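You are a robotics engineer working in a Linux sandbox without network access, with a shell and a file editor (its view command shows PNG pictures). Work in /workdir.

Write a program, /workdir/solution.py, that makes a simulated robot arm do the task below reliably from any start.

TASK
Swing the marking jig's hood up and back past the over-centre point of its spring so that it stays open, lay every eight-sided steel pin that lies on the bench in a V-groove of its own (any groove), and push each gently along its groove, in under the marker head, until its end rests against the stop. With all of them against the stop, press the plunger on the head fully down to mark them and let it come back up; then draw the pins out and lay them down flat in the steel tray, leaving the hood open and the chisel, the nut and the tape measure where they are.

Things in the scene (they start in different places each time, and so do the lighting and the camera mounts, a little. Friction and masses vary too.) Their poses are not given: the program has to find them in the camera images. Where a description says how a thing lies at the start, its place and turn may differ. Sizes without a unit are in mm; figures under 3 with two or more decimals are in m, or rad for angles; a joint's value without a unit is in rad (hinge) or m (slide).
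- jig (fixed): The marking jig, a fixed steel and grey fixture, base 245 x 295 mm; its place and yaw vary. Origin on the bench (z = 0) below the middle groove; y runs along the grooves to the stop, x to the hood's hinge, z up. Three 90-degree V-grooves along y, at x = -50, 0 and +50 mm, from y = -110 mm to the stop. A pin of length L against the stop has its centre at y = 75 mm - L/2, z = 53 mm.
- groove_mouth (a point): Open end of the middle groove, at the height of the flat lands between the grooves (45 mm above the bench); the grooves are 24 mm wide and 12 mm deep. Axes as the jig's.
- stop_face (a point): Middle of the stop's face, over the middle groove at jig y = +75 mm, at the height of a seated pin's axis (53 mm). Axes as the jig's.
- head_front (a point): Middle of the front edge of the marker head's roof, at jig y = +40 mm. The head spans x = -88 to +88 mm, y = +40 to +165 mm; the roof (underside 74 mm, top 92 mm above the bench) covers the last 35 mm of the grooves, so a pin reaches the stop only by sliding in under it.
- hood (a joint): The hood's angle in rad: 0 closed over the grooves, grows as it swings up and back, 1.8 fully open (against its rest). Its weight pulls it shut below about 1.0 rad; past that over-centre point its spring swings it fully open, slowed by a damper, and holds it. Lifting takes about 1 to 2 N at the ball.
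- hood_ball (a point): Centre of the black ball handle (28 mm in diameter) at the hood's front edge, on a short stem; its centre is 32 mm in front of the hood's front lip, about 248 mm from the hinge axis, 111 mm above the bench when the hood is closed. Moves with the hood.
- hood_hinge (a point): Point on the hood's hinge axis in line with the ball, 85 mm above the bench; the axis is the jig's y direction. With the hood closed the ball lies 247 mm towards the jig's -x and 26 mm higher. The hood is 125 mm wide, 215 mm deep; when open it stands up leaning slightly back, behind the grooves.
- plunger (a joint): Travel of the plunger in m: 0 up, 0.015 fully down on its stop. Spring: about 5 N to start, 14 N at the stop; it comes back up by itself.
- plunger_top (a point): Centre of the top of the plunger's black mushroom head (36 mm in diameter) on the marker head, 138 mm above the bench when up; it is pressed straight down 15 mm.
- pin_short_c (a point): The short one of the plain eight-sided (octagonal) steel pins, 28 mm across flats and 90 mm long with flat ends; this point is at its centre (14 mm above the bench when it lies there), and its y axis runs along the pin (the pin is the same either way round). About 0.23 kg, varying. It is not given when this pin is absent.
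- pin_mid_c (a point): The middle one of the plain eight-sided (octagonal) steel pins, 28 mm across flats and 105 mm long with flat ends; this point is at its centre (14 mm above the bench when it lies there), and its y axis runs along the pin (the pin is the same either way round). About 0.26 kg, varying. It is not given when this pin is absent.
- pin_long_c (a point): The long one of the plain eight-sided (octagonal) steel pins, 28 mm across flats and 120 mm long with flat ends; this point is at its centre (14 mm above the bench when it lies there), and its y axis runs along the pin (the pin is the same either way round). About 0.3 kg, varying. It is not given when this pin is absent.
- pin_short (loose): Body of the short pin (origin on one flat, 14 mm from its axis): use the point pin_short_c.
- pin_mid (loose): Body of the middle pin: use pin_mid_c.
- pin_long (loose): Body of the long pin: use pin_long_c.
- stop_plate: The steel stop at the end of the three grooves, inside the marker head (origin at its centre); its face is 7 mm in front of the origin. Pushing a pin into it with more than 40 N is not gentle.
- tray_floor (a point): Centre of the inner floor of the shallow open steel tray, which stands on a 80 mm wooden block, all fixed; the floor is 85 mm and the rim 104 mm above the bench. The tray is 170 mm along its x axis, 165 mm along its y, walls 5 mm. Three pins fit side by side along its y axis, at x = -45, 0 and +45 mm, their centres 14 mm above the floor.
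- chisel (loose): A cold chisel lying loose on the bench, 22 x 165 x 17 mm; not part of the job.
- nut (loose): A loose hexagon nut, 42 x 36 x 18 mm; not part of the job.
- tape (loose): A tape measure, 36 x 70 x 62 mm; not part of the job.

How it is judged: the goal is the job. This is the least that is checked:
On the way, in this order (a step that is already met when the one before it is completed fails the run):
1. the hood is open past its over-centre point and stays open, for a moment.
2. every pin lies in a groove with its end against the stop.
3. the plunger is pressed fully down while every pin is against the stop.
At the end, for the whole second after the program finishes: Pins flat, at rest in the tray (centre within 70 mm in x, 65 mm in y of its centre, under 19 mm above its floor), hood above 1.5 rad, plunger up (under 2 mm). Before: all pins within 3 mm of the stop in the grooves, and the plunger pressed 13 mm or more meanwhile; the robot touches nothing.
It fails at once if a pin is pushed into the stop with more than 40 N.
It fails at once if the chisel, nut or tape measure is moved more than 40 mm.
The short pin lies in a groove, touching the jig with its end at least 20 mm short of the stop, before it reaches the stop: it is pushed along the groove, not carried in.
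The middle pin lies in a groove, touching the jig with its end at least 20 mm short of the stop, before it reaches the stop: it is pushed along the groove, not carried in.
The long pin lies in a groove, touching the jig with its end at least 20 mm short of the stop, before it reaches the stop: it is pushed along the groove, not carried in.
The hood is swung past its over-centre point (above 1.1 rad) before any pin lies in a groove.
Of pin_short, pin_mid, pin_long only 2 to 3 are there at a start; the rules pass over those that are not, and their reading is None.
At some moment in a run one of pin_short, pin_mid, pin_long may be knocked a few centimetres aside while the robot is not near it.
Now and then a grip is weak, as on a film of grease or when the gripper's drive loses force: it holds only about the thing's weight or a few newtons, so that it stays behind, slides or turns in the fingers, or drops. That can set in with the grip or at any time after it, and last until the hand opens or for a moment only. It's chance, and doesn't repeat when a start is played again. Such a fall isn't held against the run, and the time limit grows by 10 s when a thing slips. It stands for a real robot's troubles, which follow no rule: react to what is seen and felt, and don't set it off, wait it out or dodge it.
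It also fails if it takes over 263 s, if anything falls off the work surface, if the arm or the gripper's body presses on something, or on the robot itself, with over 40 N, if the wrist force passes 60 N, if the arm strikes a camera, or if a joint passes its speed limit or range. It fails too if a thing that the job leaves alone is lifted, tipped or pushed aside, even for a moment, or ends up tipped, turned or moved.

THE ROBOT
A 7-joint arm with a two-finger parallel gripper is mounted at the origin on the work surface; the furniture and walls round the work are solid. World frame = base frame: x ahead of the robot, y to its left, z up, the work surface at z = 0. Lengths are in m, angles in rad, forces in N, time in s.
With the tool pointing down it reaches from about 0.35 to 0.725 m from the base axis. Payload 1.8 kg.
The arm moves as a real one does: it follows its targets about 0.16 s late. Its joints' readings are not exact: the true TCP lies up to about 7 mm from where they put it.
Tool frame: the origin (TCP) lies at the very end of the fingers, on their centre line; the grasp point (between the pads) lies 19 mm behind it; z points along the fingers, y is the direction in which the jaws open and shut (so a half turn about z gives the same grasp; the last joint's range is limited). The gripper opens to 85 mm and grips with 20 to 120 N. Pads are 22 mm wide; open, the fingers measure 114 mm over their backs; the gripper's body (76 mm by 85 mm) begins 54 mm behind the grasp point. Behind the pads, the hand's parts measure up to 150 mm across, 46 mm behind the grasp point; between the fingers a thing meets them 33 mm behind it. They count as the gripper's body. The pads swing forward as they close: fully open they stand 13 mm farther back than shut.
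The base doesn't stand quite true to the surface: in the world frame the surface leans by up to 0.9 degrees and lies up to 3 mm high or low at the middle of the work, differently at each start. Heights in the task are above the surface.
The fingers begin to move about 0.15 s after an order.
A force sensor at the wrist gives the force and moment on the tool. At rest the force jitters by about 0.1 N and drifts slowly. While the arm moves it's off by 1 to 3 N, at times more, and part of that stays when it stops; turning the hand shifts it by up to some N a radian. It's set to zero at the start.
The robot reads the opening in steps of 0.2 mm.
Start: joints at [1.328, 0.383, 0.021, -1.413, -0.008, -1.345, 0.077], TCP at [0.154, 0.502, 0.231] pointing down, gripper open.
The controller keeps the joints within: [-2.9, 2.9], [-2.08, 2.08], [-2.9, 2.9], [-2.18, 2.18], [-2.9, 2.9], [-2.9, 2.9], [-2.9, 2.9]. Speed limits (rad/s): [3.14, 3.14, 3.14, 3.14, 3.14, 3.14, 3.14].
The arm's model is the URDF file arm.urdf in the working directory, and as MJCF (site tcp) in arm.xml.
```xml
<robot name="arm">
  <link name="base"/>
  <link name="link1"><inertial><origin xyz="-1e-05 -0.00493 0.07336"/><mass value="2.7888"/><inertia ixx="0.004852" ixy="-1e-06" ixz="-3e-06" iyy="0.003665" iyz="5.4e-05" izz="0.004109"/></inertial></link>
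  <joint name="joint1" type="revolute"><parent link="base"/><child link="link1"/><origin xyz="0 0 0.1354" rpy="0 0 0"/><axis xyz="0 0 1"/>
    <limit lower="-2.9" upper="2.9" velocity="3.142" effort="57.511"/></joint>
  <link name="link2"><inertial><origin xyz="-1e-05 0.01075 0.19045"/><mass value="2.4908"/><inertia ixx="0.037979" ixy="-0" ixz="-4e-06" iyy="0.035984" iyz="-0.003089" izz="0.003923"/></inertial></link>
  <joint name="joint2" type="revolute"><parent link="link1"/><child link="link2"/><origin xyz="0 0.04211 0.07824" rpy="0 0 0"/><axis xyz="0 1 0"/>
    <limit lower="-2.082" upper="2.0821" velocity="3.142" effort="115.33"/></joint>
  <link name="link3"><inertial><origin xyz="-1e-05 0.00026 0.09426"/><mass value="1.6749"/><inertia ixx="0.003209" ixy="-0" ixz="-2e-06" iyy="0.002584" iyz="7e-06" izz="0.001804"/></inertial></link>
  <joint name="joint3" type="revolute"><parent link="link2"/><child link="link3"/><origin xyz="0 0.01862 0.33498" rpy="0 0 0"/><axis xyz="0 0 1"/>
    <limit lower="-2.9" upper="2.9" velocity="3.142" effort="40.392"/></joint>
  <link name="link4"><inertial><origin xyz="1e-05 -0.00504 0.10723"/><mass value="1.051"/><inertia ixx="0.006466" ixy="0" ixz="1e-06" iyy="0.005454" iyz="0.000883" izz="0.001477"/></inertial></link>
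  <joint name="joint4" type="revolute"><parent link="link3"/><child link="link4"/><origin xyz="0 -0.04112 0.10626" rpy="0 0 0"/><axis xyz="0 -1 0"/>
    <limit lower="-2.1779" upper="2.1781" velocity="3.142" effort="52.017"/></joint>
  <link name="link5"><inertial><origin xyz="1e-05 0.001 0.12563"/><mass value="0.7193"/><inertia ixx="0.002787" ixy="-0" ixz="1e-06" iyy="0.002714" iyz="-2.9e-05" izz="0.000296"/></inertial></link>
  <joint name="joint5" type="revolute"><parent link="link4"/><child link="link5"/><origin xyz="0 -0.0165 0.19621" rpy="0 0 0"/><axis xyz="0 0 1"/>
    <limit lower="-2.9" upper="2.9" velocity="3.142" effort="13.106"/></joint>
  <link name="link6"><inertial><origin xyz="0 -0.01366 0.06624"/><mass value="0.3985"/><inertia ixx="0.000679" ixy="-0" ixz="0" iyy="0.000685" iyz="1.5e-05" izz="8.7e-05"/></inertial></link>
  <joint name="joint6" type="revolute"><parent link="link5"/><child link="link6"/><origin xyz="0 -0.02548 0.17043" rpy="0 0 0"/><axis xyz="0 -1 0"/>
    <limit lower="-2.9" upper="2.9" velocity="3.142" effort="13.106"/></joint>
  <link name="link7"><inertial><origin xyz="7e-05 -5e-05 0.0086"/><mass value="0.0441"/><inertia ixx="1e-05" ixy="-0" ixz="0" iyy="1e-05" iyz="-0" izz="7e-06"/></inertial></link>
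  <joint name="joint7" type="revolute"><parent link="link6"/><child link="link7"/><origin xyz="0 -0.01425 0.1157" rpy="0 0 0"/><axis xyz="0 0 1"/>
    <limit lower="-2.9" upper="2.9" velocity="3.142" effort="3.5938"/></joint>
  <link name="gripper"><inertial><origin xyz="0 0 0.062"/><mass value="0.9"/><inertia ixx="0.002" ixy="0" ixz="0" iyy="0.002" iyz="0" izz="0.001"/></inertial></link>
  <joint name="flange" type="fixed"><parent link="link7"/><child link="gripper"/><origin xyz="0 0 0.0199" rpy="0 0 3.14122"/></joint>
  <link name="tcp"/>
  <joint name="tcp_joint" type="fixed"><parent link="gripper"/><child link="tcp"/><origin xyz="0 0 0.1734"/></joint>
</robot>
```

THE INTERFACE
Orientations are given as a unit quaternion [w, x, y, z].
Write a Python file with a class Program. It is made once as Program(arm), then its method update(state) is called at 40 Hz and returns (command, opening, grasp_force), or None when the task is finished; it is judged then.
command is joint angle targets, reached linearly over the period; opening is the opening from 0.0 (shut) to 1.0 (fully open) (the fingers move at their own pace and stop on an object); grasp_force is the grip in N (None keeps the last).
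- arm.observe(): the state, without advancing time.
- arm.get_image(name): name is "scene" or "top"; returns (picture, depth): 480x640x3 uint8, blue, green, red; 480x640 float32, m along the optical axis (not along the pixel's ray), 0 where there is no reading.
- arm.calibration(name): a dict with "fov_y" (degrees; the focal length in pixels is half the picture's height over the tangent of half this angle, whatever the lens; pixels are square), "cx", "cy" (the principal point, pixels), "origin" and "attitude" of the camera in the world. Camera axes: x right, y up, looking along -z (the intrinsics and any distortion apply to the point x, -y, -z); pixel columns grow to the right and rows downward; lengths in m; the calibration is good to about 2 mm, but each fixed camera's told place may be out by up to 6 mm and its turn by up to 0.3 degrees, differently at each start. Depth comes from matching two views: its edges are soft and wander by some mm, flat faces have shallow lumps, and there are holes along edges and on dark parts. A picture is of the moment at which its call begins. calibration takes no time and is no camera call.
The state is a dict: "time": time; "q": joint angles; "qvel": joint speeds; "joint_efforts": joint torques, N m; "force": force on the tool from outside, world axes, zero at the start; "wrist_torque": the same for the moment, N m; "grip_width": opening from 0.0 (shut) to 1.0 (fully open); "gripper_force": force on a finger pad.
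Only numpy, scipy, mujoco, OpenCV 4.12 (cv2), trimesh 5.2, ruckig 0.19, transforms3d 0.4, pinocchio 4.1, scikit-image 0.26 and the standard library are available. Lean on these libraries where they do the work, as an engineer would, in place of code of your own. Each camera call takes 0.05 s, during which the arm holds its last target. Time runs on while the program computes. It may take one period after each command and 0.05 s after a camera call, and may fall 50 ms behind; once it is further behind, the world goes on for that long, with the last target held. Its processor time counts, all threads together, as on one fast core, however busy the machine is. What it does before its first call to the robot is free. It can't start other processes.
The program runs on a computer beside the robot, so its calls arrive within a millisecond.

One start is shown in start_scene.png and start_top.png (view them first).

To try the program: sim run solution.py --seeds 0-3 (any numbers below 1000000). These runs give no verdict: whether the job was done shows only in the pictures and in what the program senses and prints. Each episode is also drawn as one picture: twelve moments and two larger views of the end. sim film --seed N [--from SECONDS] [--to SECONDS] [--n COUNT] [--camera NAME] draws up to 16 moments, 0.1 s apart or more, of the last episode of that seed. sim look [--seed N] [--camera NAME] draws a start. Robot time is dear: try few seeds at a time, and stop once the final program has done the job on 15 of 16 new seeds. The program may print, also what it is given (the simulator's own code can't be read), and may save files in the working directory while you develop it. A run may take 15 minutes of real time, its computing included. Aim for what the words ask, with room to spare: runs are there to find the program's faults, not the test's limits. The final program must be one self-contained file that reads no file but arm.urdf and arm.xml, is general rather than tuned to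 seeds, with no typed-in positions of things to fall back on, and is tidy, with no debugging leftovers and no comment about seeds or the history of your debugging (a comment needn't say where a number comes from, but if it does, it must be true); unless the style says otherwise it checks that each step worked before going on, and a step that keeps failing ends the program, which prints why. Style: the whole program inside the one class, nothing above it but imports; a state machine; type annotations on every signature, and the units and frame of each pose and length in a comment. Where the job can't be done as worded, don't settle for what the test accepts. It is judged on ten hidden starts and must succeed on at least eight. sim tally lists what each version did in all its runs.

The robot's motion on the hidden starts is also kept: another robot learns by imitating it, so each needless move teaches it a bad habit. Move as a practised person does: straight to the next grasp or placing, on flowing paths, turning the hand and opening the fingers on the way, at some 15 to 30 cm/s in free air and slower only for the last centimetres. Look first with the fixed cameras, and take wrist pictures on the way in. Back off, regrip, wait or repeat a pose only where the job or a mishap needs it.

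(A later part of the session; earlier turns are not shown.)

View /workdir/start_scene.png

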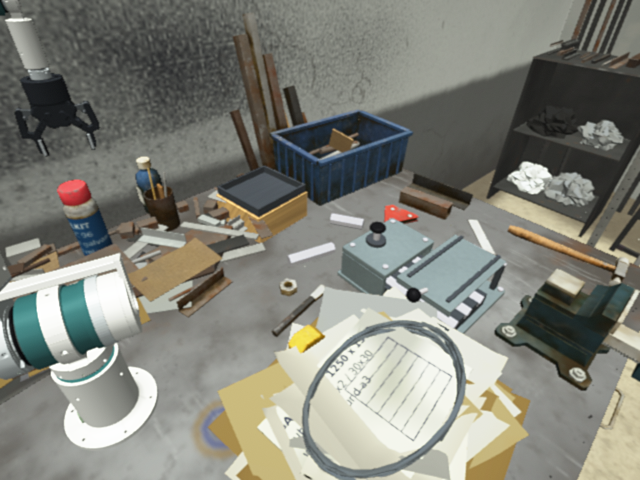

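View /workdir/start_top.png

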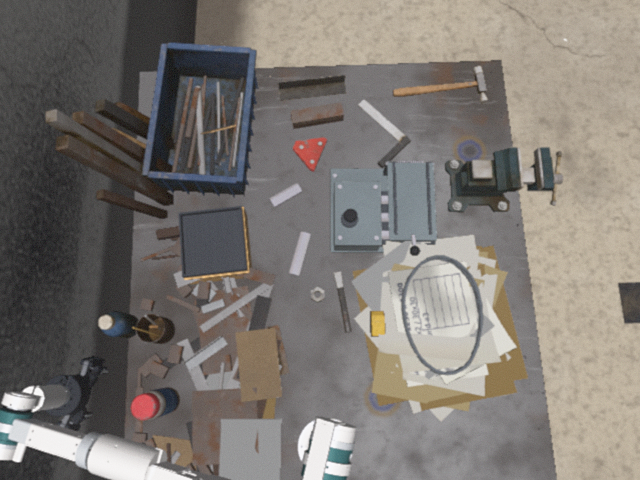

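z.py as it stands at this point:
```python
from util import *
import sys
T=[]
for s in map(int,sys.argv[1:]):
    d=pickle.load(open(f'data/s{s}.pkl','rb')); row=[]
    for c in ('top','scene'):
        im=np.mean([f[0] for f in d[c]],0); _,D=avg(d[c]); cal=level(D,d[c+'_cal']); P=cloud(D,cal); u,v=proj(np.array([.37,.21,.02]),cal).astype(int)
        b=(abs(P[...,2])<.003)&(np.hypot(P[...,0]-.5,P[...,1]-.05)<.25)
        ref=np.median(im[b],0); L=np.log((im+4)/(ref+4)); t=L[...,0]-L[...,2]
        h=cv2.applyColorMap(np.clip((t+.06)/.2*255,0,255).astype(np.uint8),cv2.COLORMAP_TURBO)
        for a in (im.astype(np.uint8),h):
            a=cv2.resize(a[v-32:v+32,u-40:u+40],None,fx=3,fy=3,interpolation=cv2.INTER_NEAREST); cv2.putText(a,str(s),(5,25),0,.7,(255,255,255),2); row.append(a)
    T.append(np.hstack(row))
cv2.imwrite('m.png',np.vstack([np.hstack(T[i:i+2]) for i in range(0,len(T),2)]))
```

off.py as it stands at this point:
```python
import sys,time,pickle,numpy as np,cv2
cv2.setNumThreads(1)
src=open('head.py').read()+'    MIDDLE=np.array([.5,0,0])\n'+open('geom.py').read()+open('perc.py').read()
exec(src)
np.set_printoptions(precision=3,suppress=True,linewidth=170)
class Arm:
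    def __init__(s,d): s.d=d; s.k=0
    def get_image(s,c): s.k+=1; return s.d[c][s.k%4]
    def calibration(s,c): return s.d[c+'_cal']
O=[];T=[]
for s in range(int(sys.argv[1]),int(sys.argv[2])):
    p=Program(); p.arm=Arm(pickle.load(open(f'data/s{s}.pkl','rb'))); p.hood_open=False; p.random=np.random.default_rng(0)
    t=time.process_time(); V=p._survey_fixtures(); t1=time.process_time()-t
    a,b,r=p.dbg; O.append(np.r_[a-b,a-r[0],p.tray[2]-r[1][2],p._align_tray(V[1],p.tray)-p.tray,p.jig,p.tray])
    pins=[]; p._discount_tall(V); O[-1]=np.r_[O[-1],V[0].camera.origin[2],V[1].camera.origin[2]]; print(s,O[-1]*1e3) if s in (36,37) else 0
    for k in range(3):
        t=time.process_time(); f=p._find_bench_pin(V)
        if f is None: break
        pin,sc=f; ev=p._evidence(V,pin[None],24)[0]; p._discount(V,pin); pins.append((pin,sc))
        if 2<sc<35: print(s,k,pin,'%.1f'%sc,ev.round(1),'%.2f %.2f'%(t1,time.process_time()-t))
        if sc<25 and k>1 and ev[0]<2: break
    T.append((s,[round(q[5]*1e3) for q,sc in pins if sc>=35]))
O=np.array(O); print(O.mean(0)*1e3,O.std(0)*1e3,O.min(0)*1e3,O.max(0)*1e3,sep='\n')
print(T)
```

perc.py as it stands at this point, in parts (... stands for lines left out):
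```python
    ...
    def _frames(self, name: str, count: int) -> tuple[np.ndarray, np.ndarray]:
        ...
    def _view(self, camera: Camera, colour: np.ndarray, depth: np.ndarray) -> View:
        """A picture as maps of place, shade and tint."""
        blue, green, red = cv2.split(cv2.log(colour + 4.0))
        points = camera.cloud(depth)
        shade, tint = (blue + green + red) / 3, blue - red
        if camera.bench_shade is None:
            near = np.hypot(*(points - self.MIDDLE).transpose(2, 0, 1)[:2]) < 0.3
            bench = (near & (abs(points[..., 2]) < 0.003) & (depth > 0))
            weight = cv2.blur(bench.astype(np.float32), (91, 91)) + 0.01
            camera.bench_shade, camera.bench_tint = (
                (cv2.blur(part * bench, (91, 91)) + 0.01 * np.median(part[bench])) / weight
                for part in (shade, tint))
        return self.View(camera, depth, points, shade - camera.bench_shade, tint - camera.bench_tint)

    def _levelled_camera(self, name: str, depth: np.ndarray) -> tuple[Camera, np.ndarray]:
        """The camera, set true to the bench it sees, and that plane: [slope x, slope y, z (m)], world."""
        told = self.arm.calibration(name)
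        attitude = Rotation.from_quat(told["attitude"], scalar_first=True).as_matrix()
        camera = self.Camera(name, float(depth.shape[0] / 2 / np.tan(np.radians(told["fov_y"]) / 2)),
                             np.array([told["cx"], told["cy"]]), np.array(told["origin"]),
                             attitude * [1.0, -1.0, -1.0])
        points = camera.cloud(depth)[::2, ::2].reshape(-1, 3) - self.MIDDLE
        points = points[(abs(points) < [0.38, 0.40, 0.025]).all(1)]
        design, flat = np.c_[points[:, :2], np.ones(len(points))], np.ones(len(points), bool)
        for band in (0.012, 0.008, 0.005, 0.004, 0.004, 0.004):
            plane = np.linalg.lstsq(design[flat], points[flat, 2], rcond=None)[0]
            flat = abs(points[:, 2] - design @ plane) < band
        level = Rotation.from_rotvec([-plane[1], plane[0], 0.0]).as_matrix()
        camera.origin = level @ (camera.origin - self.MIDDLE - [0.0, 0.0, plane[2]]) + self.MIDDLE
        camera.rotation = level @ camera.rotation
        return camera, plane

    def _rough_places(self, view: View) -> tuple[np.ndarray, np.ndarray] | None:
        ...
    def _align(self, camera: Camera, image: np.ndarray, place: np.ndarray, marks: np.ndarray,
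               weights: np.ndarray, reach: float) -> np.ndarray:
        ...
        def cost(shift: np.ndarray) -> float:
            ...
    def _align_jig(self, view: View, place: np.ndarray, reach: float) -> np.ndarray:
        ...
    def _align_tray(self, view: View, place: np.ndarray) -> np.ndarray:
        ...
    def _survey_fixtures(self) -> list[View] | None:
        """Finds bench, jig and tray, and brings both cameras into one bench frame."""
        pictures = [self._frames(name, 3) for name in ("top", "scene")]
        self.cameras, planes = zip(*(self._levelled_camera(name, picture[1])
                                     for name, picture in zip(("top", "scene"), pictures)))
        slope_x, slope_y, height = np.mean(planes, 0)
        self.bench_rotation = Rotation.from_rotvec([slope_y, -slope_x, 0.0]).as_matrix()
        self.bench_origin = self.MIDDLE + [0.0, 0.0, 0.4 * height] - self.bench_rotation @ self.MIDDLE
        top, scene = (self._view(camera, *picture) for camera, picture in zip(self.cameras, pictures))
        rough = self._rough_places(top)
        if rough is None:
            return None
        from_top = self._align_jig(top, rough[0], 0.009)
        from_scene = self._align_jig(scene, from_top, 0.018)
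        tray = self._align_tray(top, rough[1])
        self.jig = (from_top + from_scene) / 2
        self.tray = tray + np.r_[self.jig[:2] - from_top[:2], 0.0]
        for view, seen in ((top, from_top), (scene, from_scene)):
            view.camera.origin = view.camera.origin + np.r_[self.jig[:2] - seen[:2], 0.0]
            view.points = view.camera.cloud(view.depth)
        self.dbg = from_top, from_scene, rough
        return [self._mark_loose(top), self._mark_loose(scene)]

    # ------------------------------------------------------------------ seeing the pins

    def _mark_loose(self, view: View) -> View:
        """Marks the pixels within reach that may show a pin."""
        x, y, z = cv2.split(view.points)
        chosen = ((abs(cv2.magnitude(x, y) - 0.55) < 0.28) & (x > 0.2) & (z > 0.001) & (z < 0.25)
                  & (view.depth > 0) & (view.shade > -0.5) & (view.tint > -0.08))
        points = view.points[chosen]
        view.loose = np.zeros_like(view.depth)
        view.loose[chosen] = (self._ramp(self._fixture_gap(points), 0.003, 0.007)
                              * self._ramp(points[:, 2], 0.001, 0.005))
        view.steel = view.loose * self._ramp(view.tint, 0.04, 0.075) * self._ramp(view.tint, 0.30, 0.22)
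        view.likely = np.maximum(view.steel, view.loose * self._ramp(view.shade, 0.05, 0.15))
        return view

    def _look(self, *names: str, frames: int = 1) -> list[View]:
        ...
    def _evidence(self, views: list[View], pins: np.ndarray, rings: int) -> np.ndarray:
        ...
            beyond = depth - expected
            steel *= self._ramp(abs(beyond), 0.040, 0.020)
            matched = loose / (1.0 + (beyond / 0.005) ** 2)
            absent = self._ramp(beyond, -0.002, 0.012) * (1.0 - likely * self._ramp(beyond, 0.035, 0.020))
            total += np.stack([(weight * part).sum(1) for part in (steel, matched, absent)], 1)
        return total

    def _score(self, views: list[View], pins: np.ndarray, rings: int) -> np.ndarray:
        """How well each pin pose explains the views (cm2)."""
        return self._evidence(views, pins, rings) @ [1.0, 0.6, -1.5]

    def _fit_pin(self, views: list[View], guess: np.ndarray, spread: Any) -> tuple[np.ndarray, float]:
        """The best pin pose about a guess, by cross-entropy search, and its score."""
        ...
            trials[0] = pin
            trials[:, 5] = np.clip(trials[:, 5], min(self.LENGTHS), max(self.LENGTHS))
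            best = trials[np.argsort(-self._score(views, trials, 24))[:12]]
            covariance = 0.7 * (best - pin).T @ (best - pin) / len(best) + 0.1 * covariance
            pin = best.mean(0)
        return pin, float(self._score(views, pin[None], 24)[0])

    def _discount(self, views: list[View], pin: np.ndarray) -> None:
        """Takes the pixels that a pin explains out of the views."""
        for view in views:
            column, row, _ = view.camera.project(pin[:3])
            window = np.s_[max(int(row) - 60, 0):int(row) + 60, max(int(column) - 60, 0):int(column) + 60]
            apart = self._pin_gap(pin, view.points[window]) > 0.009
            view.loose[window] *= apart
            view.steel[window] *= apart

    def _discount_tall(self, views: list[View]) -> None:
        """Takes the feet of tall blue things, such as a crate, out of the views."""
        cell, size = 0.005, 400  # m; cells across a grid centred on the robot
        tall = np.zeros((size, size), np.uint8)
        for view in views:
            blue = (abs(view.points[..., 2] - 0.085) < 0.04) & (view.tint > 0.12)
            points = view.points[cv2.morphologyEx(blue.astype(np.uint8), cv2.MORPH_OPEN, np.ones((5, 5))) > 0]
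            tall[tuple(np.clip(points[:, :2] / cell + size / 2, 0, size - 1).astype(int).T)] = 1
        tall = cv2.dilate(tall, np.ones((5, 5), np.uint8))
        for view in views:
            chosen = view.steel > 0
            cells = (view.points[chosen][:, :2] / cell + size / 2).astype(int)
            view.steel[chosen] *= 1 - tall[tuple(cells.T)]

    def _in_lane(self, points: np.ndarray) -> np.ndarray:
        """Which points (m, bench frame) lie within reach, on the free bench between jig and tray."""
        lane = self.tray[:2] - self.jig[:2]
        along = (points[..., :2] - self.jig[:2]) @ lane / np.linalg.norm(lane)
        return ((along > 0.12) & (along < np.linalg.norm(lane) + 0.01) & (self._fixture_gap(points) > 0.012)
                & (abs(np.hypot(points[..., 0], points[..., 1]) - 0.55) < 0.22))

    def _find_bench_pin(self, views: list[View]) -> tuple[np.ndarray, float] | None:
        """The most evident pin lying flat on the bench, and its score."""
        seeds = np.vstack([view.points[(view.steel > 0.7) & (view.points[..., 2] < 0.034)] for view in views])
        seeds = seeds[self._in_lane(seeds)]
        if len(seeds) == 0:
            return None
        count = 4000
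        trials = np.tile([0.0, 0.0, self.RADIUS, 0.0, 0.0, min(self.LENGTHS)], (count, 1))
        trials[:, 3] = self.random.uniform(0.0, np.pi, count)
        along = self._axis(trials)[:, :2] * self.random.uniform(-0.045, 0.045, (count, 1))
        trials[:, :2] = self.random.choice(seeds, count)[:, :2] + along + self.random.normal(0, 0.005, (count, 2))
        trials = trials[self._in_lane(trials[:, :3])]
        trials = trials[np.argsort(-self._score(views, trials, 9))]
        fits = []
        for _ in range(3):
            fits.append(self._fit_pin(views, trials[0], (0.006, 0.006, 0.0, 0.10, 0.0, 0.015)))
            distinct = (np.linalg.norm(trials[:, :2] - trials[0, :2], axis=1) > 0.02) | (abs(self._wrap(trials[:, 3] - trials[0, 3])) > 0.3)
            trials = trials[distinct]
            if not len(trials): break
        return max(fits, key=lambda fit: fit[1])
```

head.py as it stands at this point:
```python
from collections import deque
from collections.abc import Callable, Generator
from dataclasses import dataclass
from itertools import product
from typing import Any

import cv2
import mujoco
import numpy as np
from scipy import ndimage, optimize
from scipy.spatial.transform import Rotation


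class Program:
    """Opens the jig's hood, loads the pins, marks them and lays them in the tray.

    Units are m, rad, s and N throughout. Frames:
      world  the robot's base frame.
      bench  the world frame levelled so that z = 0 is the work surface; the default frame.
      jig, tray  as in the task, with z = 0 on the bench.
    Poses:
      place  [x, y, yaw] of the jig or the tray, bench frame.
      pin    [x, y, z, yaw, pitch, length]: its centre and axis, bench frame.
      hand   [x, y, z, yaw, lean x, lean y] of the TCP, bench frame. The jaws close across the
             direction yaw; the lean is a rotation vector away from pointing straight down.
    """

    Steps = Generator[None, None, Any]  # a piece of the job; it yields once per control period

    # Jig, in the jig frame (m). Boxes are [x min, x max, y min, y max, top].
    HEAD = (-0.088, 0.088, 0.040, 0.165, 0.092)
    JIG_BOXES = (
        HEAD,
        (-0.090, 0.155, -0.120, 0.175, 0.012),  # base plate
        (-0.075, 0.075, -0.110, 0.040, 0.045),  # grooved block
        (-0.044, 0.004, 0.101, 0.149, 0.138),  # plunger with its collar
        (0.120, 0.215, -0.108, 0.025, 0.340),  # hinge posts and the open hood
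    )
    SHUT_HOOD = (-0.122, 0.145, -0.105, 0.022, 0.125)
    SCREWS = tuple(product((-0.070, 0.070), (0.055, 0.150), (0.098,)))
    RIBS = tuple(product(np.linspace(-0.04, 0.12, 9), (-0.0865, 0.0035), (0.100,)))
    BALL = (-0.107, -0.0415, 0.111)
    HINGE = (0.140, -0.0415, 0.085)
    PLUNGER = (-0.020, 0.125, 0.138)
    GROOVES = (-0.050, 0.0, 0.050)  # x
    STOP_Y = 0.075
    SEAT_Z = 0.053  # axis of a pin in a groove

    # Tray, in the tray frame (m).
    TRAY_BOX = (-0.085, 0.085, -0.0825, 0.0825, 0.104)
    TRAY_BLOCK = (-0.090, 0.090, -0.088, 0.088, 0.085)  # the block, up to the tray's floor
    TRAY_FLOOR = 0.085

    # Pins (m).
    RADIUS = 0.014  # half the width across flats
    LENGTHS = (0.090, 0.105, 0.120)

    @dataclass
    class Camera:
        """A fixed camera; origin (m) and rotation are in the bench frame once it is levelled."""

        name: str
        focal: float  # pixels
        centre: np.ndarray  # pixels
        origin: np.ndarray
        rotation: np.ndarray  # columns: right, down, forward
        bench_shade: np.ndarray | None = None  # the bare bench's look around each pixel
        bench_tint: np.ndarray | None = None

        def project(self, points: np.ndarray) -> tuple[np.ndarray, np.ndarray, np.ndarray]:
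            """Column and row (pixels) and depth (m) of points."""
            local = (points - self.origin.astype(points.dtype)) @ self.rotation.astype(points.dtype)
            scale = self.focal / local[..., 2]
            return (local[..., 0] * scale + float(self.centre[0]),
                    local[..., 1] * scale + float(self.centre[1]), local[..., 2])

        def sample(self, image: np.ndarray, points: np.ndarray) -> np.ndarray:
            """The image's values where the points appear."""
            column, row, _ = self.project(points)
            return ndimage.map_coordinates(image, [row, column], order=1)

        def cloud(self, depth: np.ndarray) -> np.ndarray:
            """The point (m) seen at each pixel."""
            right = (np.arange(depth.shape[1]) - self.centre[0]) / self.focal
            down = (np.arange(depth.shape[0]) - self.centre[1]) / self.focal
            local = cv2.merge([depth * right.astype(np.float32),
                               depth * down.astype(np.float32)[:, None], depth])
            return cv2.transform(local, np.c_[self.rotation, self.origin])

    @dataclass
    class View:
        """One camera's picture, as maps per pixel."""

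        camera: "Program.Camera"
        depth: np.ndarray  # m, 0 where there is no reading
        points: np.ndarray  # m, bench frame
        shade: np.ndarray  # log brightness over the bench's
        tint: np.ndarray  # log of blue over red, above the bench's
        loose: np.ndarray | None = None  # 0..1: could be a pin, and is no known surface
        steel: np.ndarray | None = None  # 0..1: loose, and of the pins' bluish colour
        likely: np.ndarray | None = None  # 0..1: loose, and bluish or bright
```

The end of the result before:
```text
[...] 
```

```bash
cd /workdir; python z.py 44 47 68 70 72 76 77 48 31 55 40 45 49 52 53 54 60 61 62 64; cp m.png m0.png; python z.py 65 69 75 78 1 18 21 24 28 0
```

View /workdir/m0.png

View /workdir/m.png

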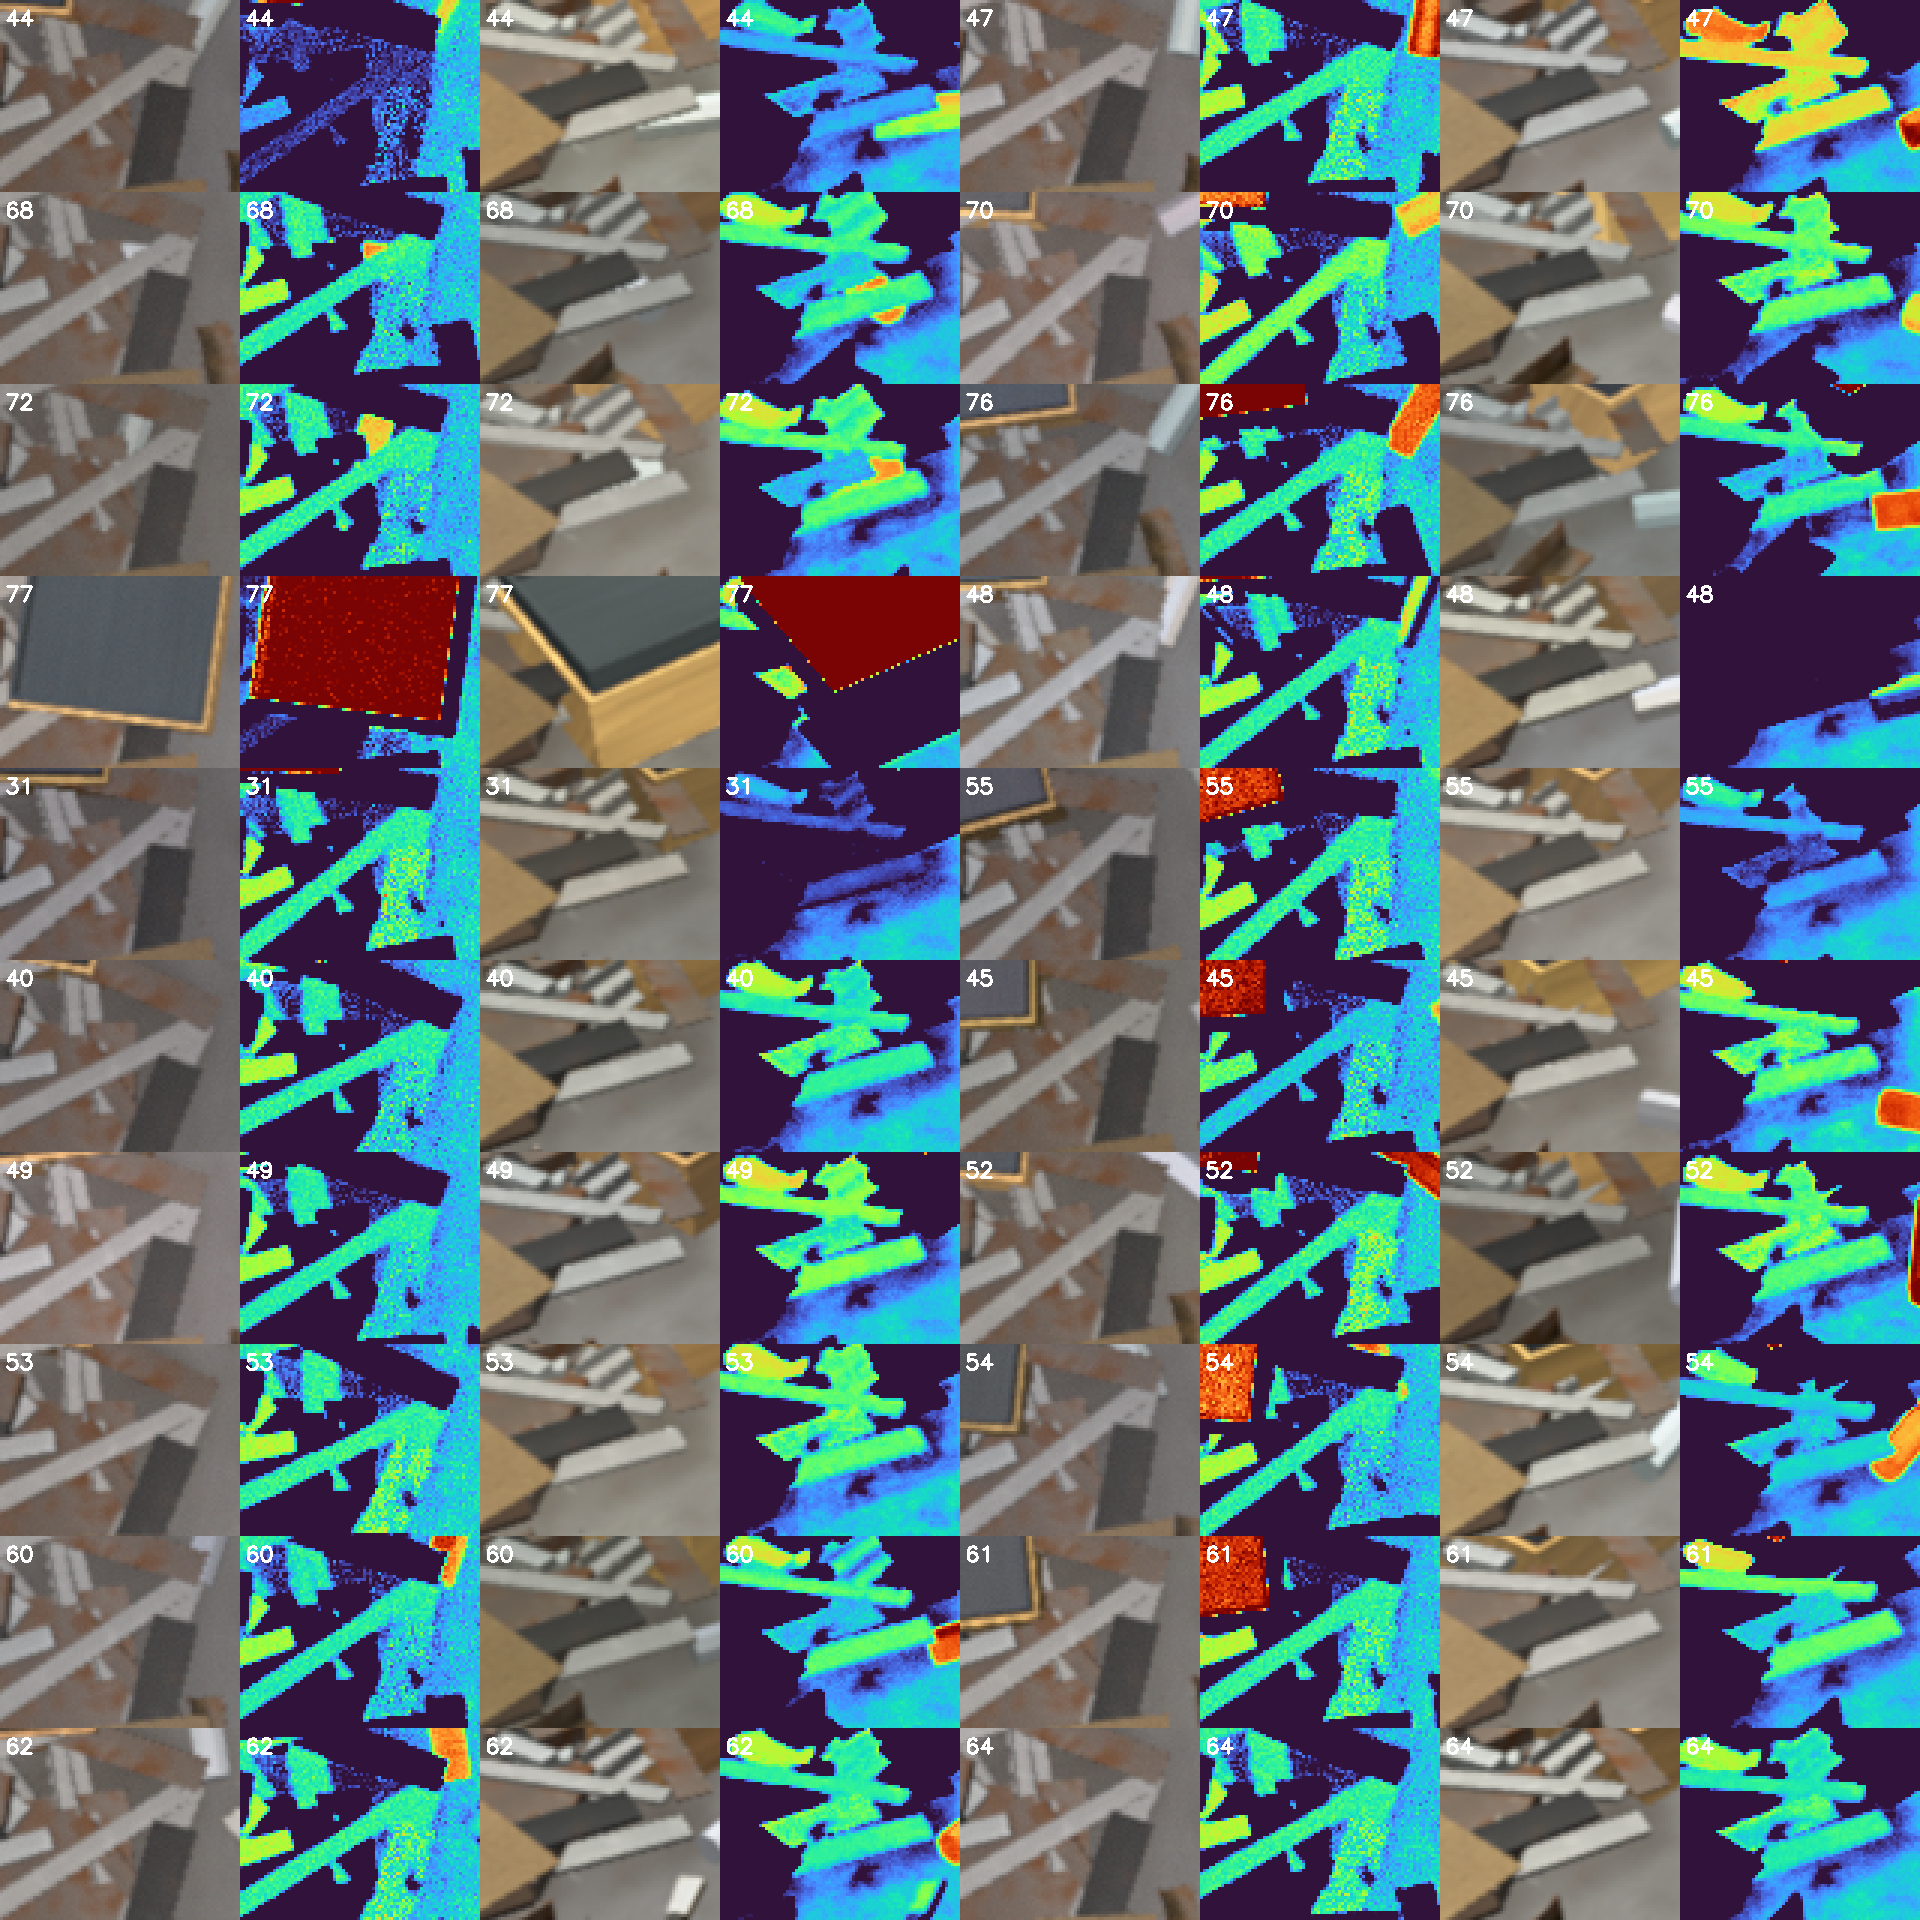

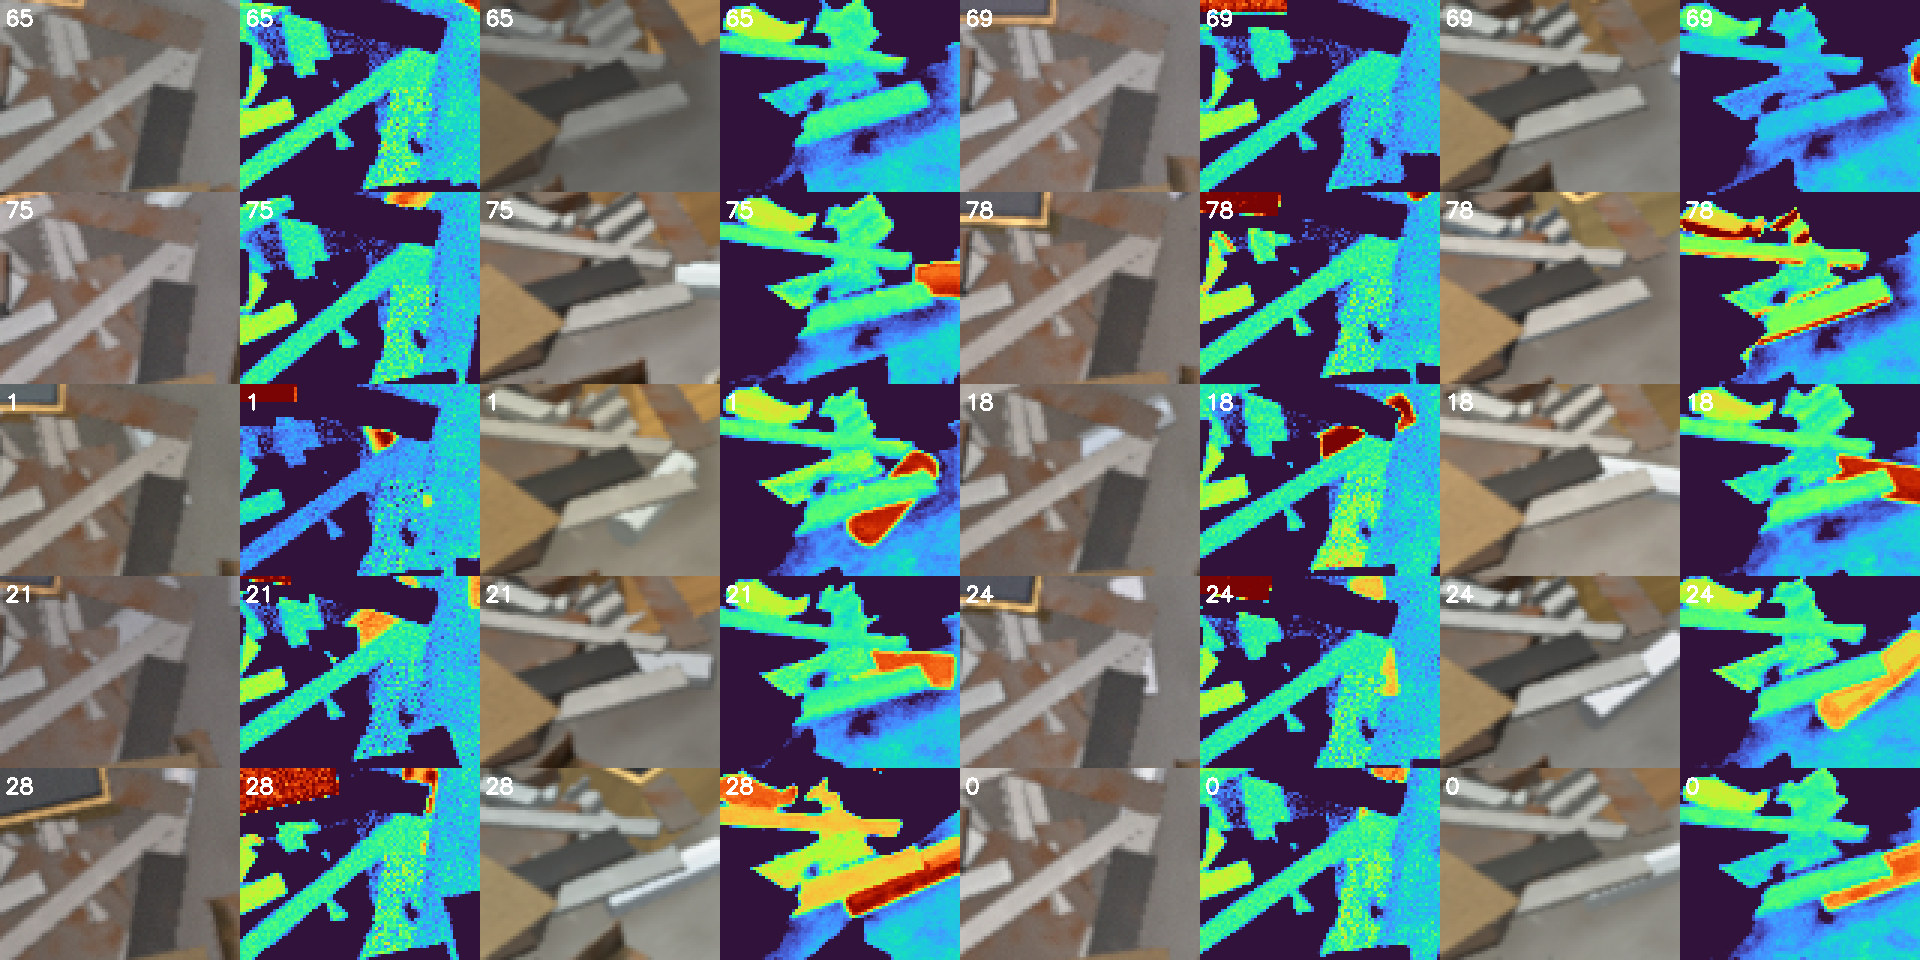

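```bash
cd /workdir; python - <<'E'
s=open('perc.py').read()
a=s.index("        shade, tint = (blue"); b=s.index("    def _levelled_camera")
s=s[:a]+'''        shade, tint = (blue + green + red) / 3, blue - red
        x, y, z = cv2.split(points[::4, ::4] - self.MIDDLE)
        bench = (abs(z) < 0.004) & (np.hypot(x, y) < 0.25)
        return self.View(camera, depth, points, shade - np.median(shade[::4, ::4][bench]),
                         tint - np.median(tint[::4, ::4][bench]))

'''+s[b:]
a=s.index("    def _discount_tall"); b=s.index("    def _in_lane")
s=s[:a]+s[b:]
s=s.replace("self._ramp(view.tint, 0.04, 0.075) * self._ramp(view.tint, 0.30, 0.22)","self._ramp(view.tint - view.camera.grey, 0.025, 0.055) * self._ramp(view.tint, 0.30, 0.22)").replace("view.tint > -0.08","view.tint > -0.13")
s=s.replace("""        self.dbg =""","""            self._learn_grey(view)
        self.dbg =""")
s=s.replace("""    def _mark_loose(""",'''    def _learn_grey(self, view: View) -> None:
        """Takes the tint of plain grey metal in this light from the bright scrap, which no pin is as high as."""
        bright = (abs(view.points[..., 2] - 0.06) < 0.025) & (view.shade > 0.05) & (view.tint > -0.15)
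        bright = cv2.erode(bright.astype(np.uint8), np.ones((3, 3))) > 0
        points = view.points[bright]
        scrap = view.tint[bright][self._in_lane(points) & (self._fixture_gap(points) > 0.03)]
        view.camera.grey = float(np.percentile(scrap, 60)) if len(scrap) > 50 else 0.02

    def _mark_loose(''')
a=s.index("    def _score("); b=s.index("    def _discount(")
s=s[:a]+'''    def _fit_pin(self, views: list[View], guess: np.ndarray, spread: Any,
                 weights: tuple = PLAIN) -> tuple[np.ndarray, float]:
        """The best pin pose about a guess, by cross-entropy search, and its score (cm2)."""
        pin, covariance = guess, np.diag(np.square(spread))
        for _ in range(7):
            trials = self.random.multivariate_normal(pin, covariance, 100)
            trials[0] = pin
            trials[:, 5] = np.clip(trials[:, 5], min(self.LENGTHS), max(self.LENGTHS))
            best = trials[np.argsort(self._evidence(views, trials, 24) @ weights)[-12:]]
            covariance = 0.7 * (best - pin).T @ (best - pin) / len(best) + 0.1 * covariance
            pin = best.mean(0)
        return pin, float(self._evidence(views, pin[None], 24)[0] @ weights)

'''+s[b:]
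s=s.replace("            view.loose[window] *= apart\n            view.steel[window] *= apart\n","            for part in (view.loose, view.steel, view.likely):\n                part[window] *= apart\n")
s=s.replace("(along < np.linalg.norm(lane) + 0.01)","(along < np.linalg.norm(lane) - 0.01)").replace("- 0.55) < 0.22))","- 0.545) < 0.215))")
a=s.index("    def _find_bench_pin")
s=s[:a]+'''    def _find_bench_pin(self, views: list[View], buried: bool) -> tuple[np.ndarray, float]:
        """The most evident pin lying flat on the bench, and its score (cm2)."""
        weights = self.BURIED if buried else self.PLAIN
        seeds = np.vstack([view.points[((view.steel if buried else view.likely) > 0.7)
                                       & (view.points[..., 2] < (0.05 if buried else 0.033))] for view in views])
        seeds = seeds[self._in_lane(seeds)]
        count = 5000 if len(seeds) else 0
        trials = np.tile([0.0, 0.0, self.RADIUS, 0.0, 0.0, min(self.LENGTHS)], (count, 1))
        trials[:, 3] = self.random.uniform(0.0, np.pi, count)
        trials[:, :2] = (self.random.choice(seeds, count)[:, :2] + self.random.normal(0.0, 0.008, (count, 2))
                         + self._axis(trials)[:, :2] * self.random.uniform(-0.045, 0.045, (count, 1)))
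        trials = trials[self._in_lane(trials[:, :3])]
        if buried:
            trials = trials[abs(np.hypot(trials[:, 0], trials[:, 1]) - 0.54) < 0.19]
        best = (np.zeros(6), 0.0)
        if len(trials):
            trials = trials[np.argsort(-self._evidence(views, trials, 9) @ weights)]
        for _ in range(4 if buried else 2):
            if len(trials):
                fit = self._fit_pin(views, trials[0], (0.006, 0.006, 0.0, 0.10, 0.0, 0.015), weights)
                if fit[1] > best[1] and self._in_lane(fit[0][:3]):
                    best = fit
                trials = trials[(np.linalg.norm(trials[:, :2] - trials[0, :2], axis=1) > 0.02)
                                | (abs(self._wrap(trials[:, 3] - trials[0, 3])) > 0.3)]
        return best

'''
open('perc.py','w').write(s)
s=open('head.py').read()
s=s.replace("        bench_shade: np.ndarray | None = None  # the bare bench's look around each pixel\n        bench_tint: np.ndarray | None = None\n","        grey: float = 0.0  # the tint of plain grey metal\n")
s=s.replace("0.120)\n","0.120)\n    # Weights of the evidence [steel, right depth, not there] for a pin in plain sight or under scrap.\n    PLAIN = (0.6, 1.0, -1.5)\n    BURIED = (1.0, 0.15, -1.5)\n")
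open('head.py','w').write(s)
s=open('off.py').read()
a=s.index("    pins=[]"); 
s=s[:a]+'''    pins=[]; bur=False; o=''
    while len(pins)<3:
        pin,sc=p._find_bench_pin(V,bur); ev=p._evidence(V,pin[None],24)[0]
        if sc<(38 if not bur else 99) and (bur or sc>15) and sc>1.5: o+=f'\\n   {"B" if bur else "P"} {pin[[0,1,3,5]]} {sc:.1f} {ev.round(1)}'
        if not bur and sc<22: bur=True; continue
        if bur and sc<3: break
        pins.append(pin); p._discount(V,pin)
    print(s,[round(q[5]*1e3) for q in pins],np.array([v.camera.grey for v in V]),o)
    if s==37:
        im=[]
        for v,c in zip(V,('top','scene')):
            I=cv2.resize(p.arm.d[c][0][0],None,fx=3,fy=3,interpolation=cv2.INTER_CUBIC)
            for P in list(p._out_of(p.jig,p.SCREWS+p.RIBS+(p.BALL,)))+[q[:3]+e*q[5]/2*p._axis(q) for q in pins for e in(-1,1)]:
                u,w,_=v.camera.project(P); cv2.circle(I,(int(u*3+1),int(w*3+1)),2,(0,0,255),-1)
            im.append(I[350:1100,650:1600])
        cv2.imwrite('m.png',np.hstack(im))
'''
open('off.py','w').write(s)
E
export OMP_NUM_THREADS=1; for k in 0 20 40 60; do python off.py $k $((k+20)) > o$k.log 2>&1 & done; wait; cat o0.log o20.log o40.log o60.log
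```

View /workdir/m.png

```text
0 [105, 120] [0.024 0.029] 
1 [119, 91] [-0.01   0.036] 
   P [0.389 0.177 0.427 0.091] 26.2 [17.9 15.8  0.2]
2 [102, 92, 94] [0.022 0.033] 
   B [0.381 0.212 1.586 0.094] 4.5 [3.7 5.4 0. ]
3 [117, 99, 90] [0.019 0.028] 
   P [0.592 0.032 3.086 0.09 ] 36.0 [17.  26.3  0.3]
4 [120, 105, 91] [0.018 0.028] 
5 [120, 106] [0.022 0.029] 
6 [91, 105, 116] [0.021 0.039] 
   B [0.369 0.217 1.552 0.116] 10.0 [8.7 9.4 0.1]
7 [117, 101] [0.027 0.035] 
8 [120, 104, 91] [ 0.03  -0.098] 
9 [104, 120, 92] [0.025 0.031] 
10 [120, 91] [0.018 0.034] 
11 [120, 105, 92] [0.016 0.032] 
12 [104, 91] [0.019 0.031] 
13 [106, 91] [0.018 0.03 ] 
14 [120, 101, 90] [0.02  0.032] 
15 [91, 104] [0.016 0.025] 
16 [106, 91, 120] [ 0.017 -0.009] 
17 [119, 105, 90] [ 0.02  -0.006] 
18 [119, 108, 94] [0.022 0.033] 
   P [0.42  0.176 2.12  0.094] 31.9 [24.2 17.6  0.1]
19 [102, 90] [0.019 0.029] 
20 [119, 91, 107] [0.019 0.025] 
21 [106, 90, 92] [0.021 0.023] 
   P [0.416 0.195 2.396 0.092] 25.0 [18.6 13.9  0. ]
22 [120, 91] [0.023 0.026] 
23 [104, 120] [0.021 0.034] 
24 [120, 105, 91] [0.02  0.027] 
   P [0.408 0.168 0.172 0.105] 35.0 [18.6 25.   0.8]
   P [0.657 0.039 2.949 0.091] 34.7 [23.  21.3  0.3]
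25 [104, 120, 92] [ 0.008 -0.03 ] 
26 [107, 91] [0.02  0.034] 
27 [119, 107, 91] [0.009 0.019] 
28 [120, 90, 105] [0.019 0.074] 
   P [0.4   0.166 2.909 0.105] 34.0 [18.3 23.5  0.3]
29 [106, 90] [0.015 0.026] 
30 [115, 104, 90] [0.037 0.044] 
   P [0.581 0.054 0.519 0.09 ] 34.0 [10.5 29.   0.9]
31 [120, 100, 91] [0.015 0.005] 
32 [103, 119] [0.027 0.051] 
   P [0.638 0.069 0.075 0.119] 31.5 [ 4.6 29.1  0.3]
33 [119, 104, 91] [0.049 0.095] 
   P [0.434 0.127 2.868 0.091] 36.3 [ 5.1 37.1  2.5]
34 [117, 102] [ 0.02  -0.037] 
35 [103, 90] [ 0.011 -0.008] 
36 [119, 103, 91] [0.019 0.026] 
37 [90, 99] [0.023 0.031] 
   P [0.537 0.086 1.178 0.09 ] 27.9 [38.1 22.5 11.7]
   P [0.688 0.123 1.021 0.099] 26.6 [39.9 22.5 13.3]
38 [103, 119, 90] [0.015 0.026] 
39 [119, 91] [0.023 0.03 ] 
40 [119, 104] [0.022 0.021] 
41 [119, 91, 105] [0.024 0.032] 
42 [119, 90, 108] [0.021 0.03 ] 
43 [120, 102, 90] [ 0.016 -0.092] 
44 [91, 105] [-0.036 -0.004] 
45 [117, 104] [0.008 0.032] 
46 [119, 106, 90] [0.019 0.01 ] 
47 [104, 118, 114] [0.019 0.07 ] 
   B [0.691 0.264 3.264 0.114] 3.1 [3.8 2.8 0.7]
48 [119, 102, 90] [ 0.022 -0.09 ] 
49 [116, 102] [0.014 0.037] 
50 [117, 105, 90] [0.02  0.026] 
51 [117, 105, 90] [0.026 0.031] 
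52 [120, 91] [0.023 0.031] 
53 [118, 92] [0.025 0.034] 
54 [104, 120] [0.018 0.008] 
55 [115, 90] [ 0.021 -0.007] 
56 [119, 91, 106] [0.03  0.027] 
57 [118, 105, 90] [0.021 0.058] 
58 [120, 110, 91] [0.009 0.031] 
59 [119, 91, 107] [0.019 0.021] 
60 [107, 118] [0.016 0.026] 
61 [117, 90] [0.02  0.035] 
62 [120, 91] [0.021 0.019] 
63 [107, 90, 120] [0.016 0.031] 
64 [120, 105] [0.017 0.013] 
65 [118, 107] [0.027 0.047] 
66 [120, 103, 91] [0.019 0.008] 
67 [119, 104, 90] [ 0.018 -0.085] 
68 [119, 92, 93] [0.024 0.031] 
   B [0.394 0.216 1.584 0.093] 4.2 [3.6 4.5 0. ]
69 [120, 91] [0.018 0.005] 
70 [120, 103] [0.037 0.032] 
71 [119, 104, 90] [0.006 0.032] 
72 [120, 91, 107] [0.028 0.057] 
   P [0.572 0.06  0.307 0.091] 37.9 [14.7 31.   1.3]
   B [0.377 0.219 2.635 0.107] 5.1 [4.1 7.3 0. ]
73 [120, 104, 92] [0.023 0.024] 
74 [120, 106, 92] [0.02  0.033] 
75 [105, 92] [0.022 0.032] 
   B [0.691 0.278 2.902 0.117] 2.2 [4.9 2.9 2.1]
76 [120, 91] [0.018 0.021] 
77 [104, 119] [-0.037  0.035] 
78 [119, 103] [0.021 0.036] 
   B [0.368 0.271 0.905 0.117] 2.6 [2.1 3.2 0. ]
79 [101, 120, 90] [-0.002  0.032]
```

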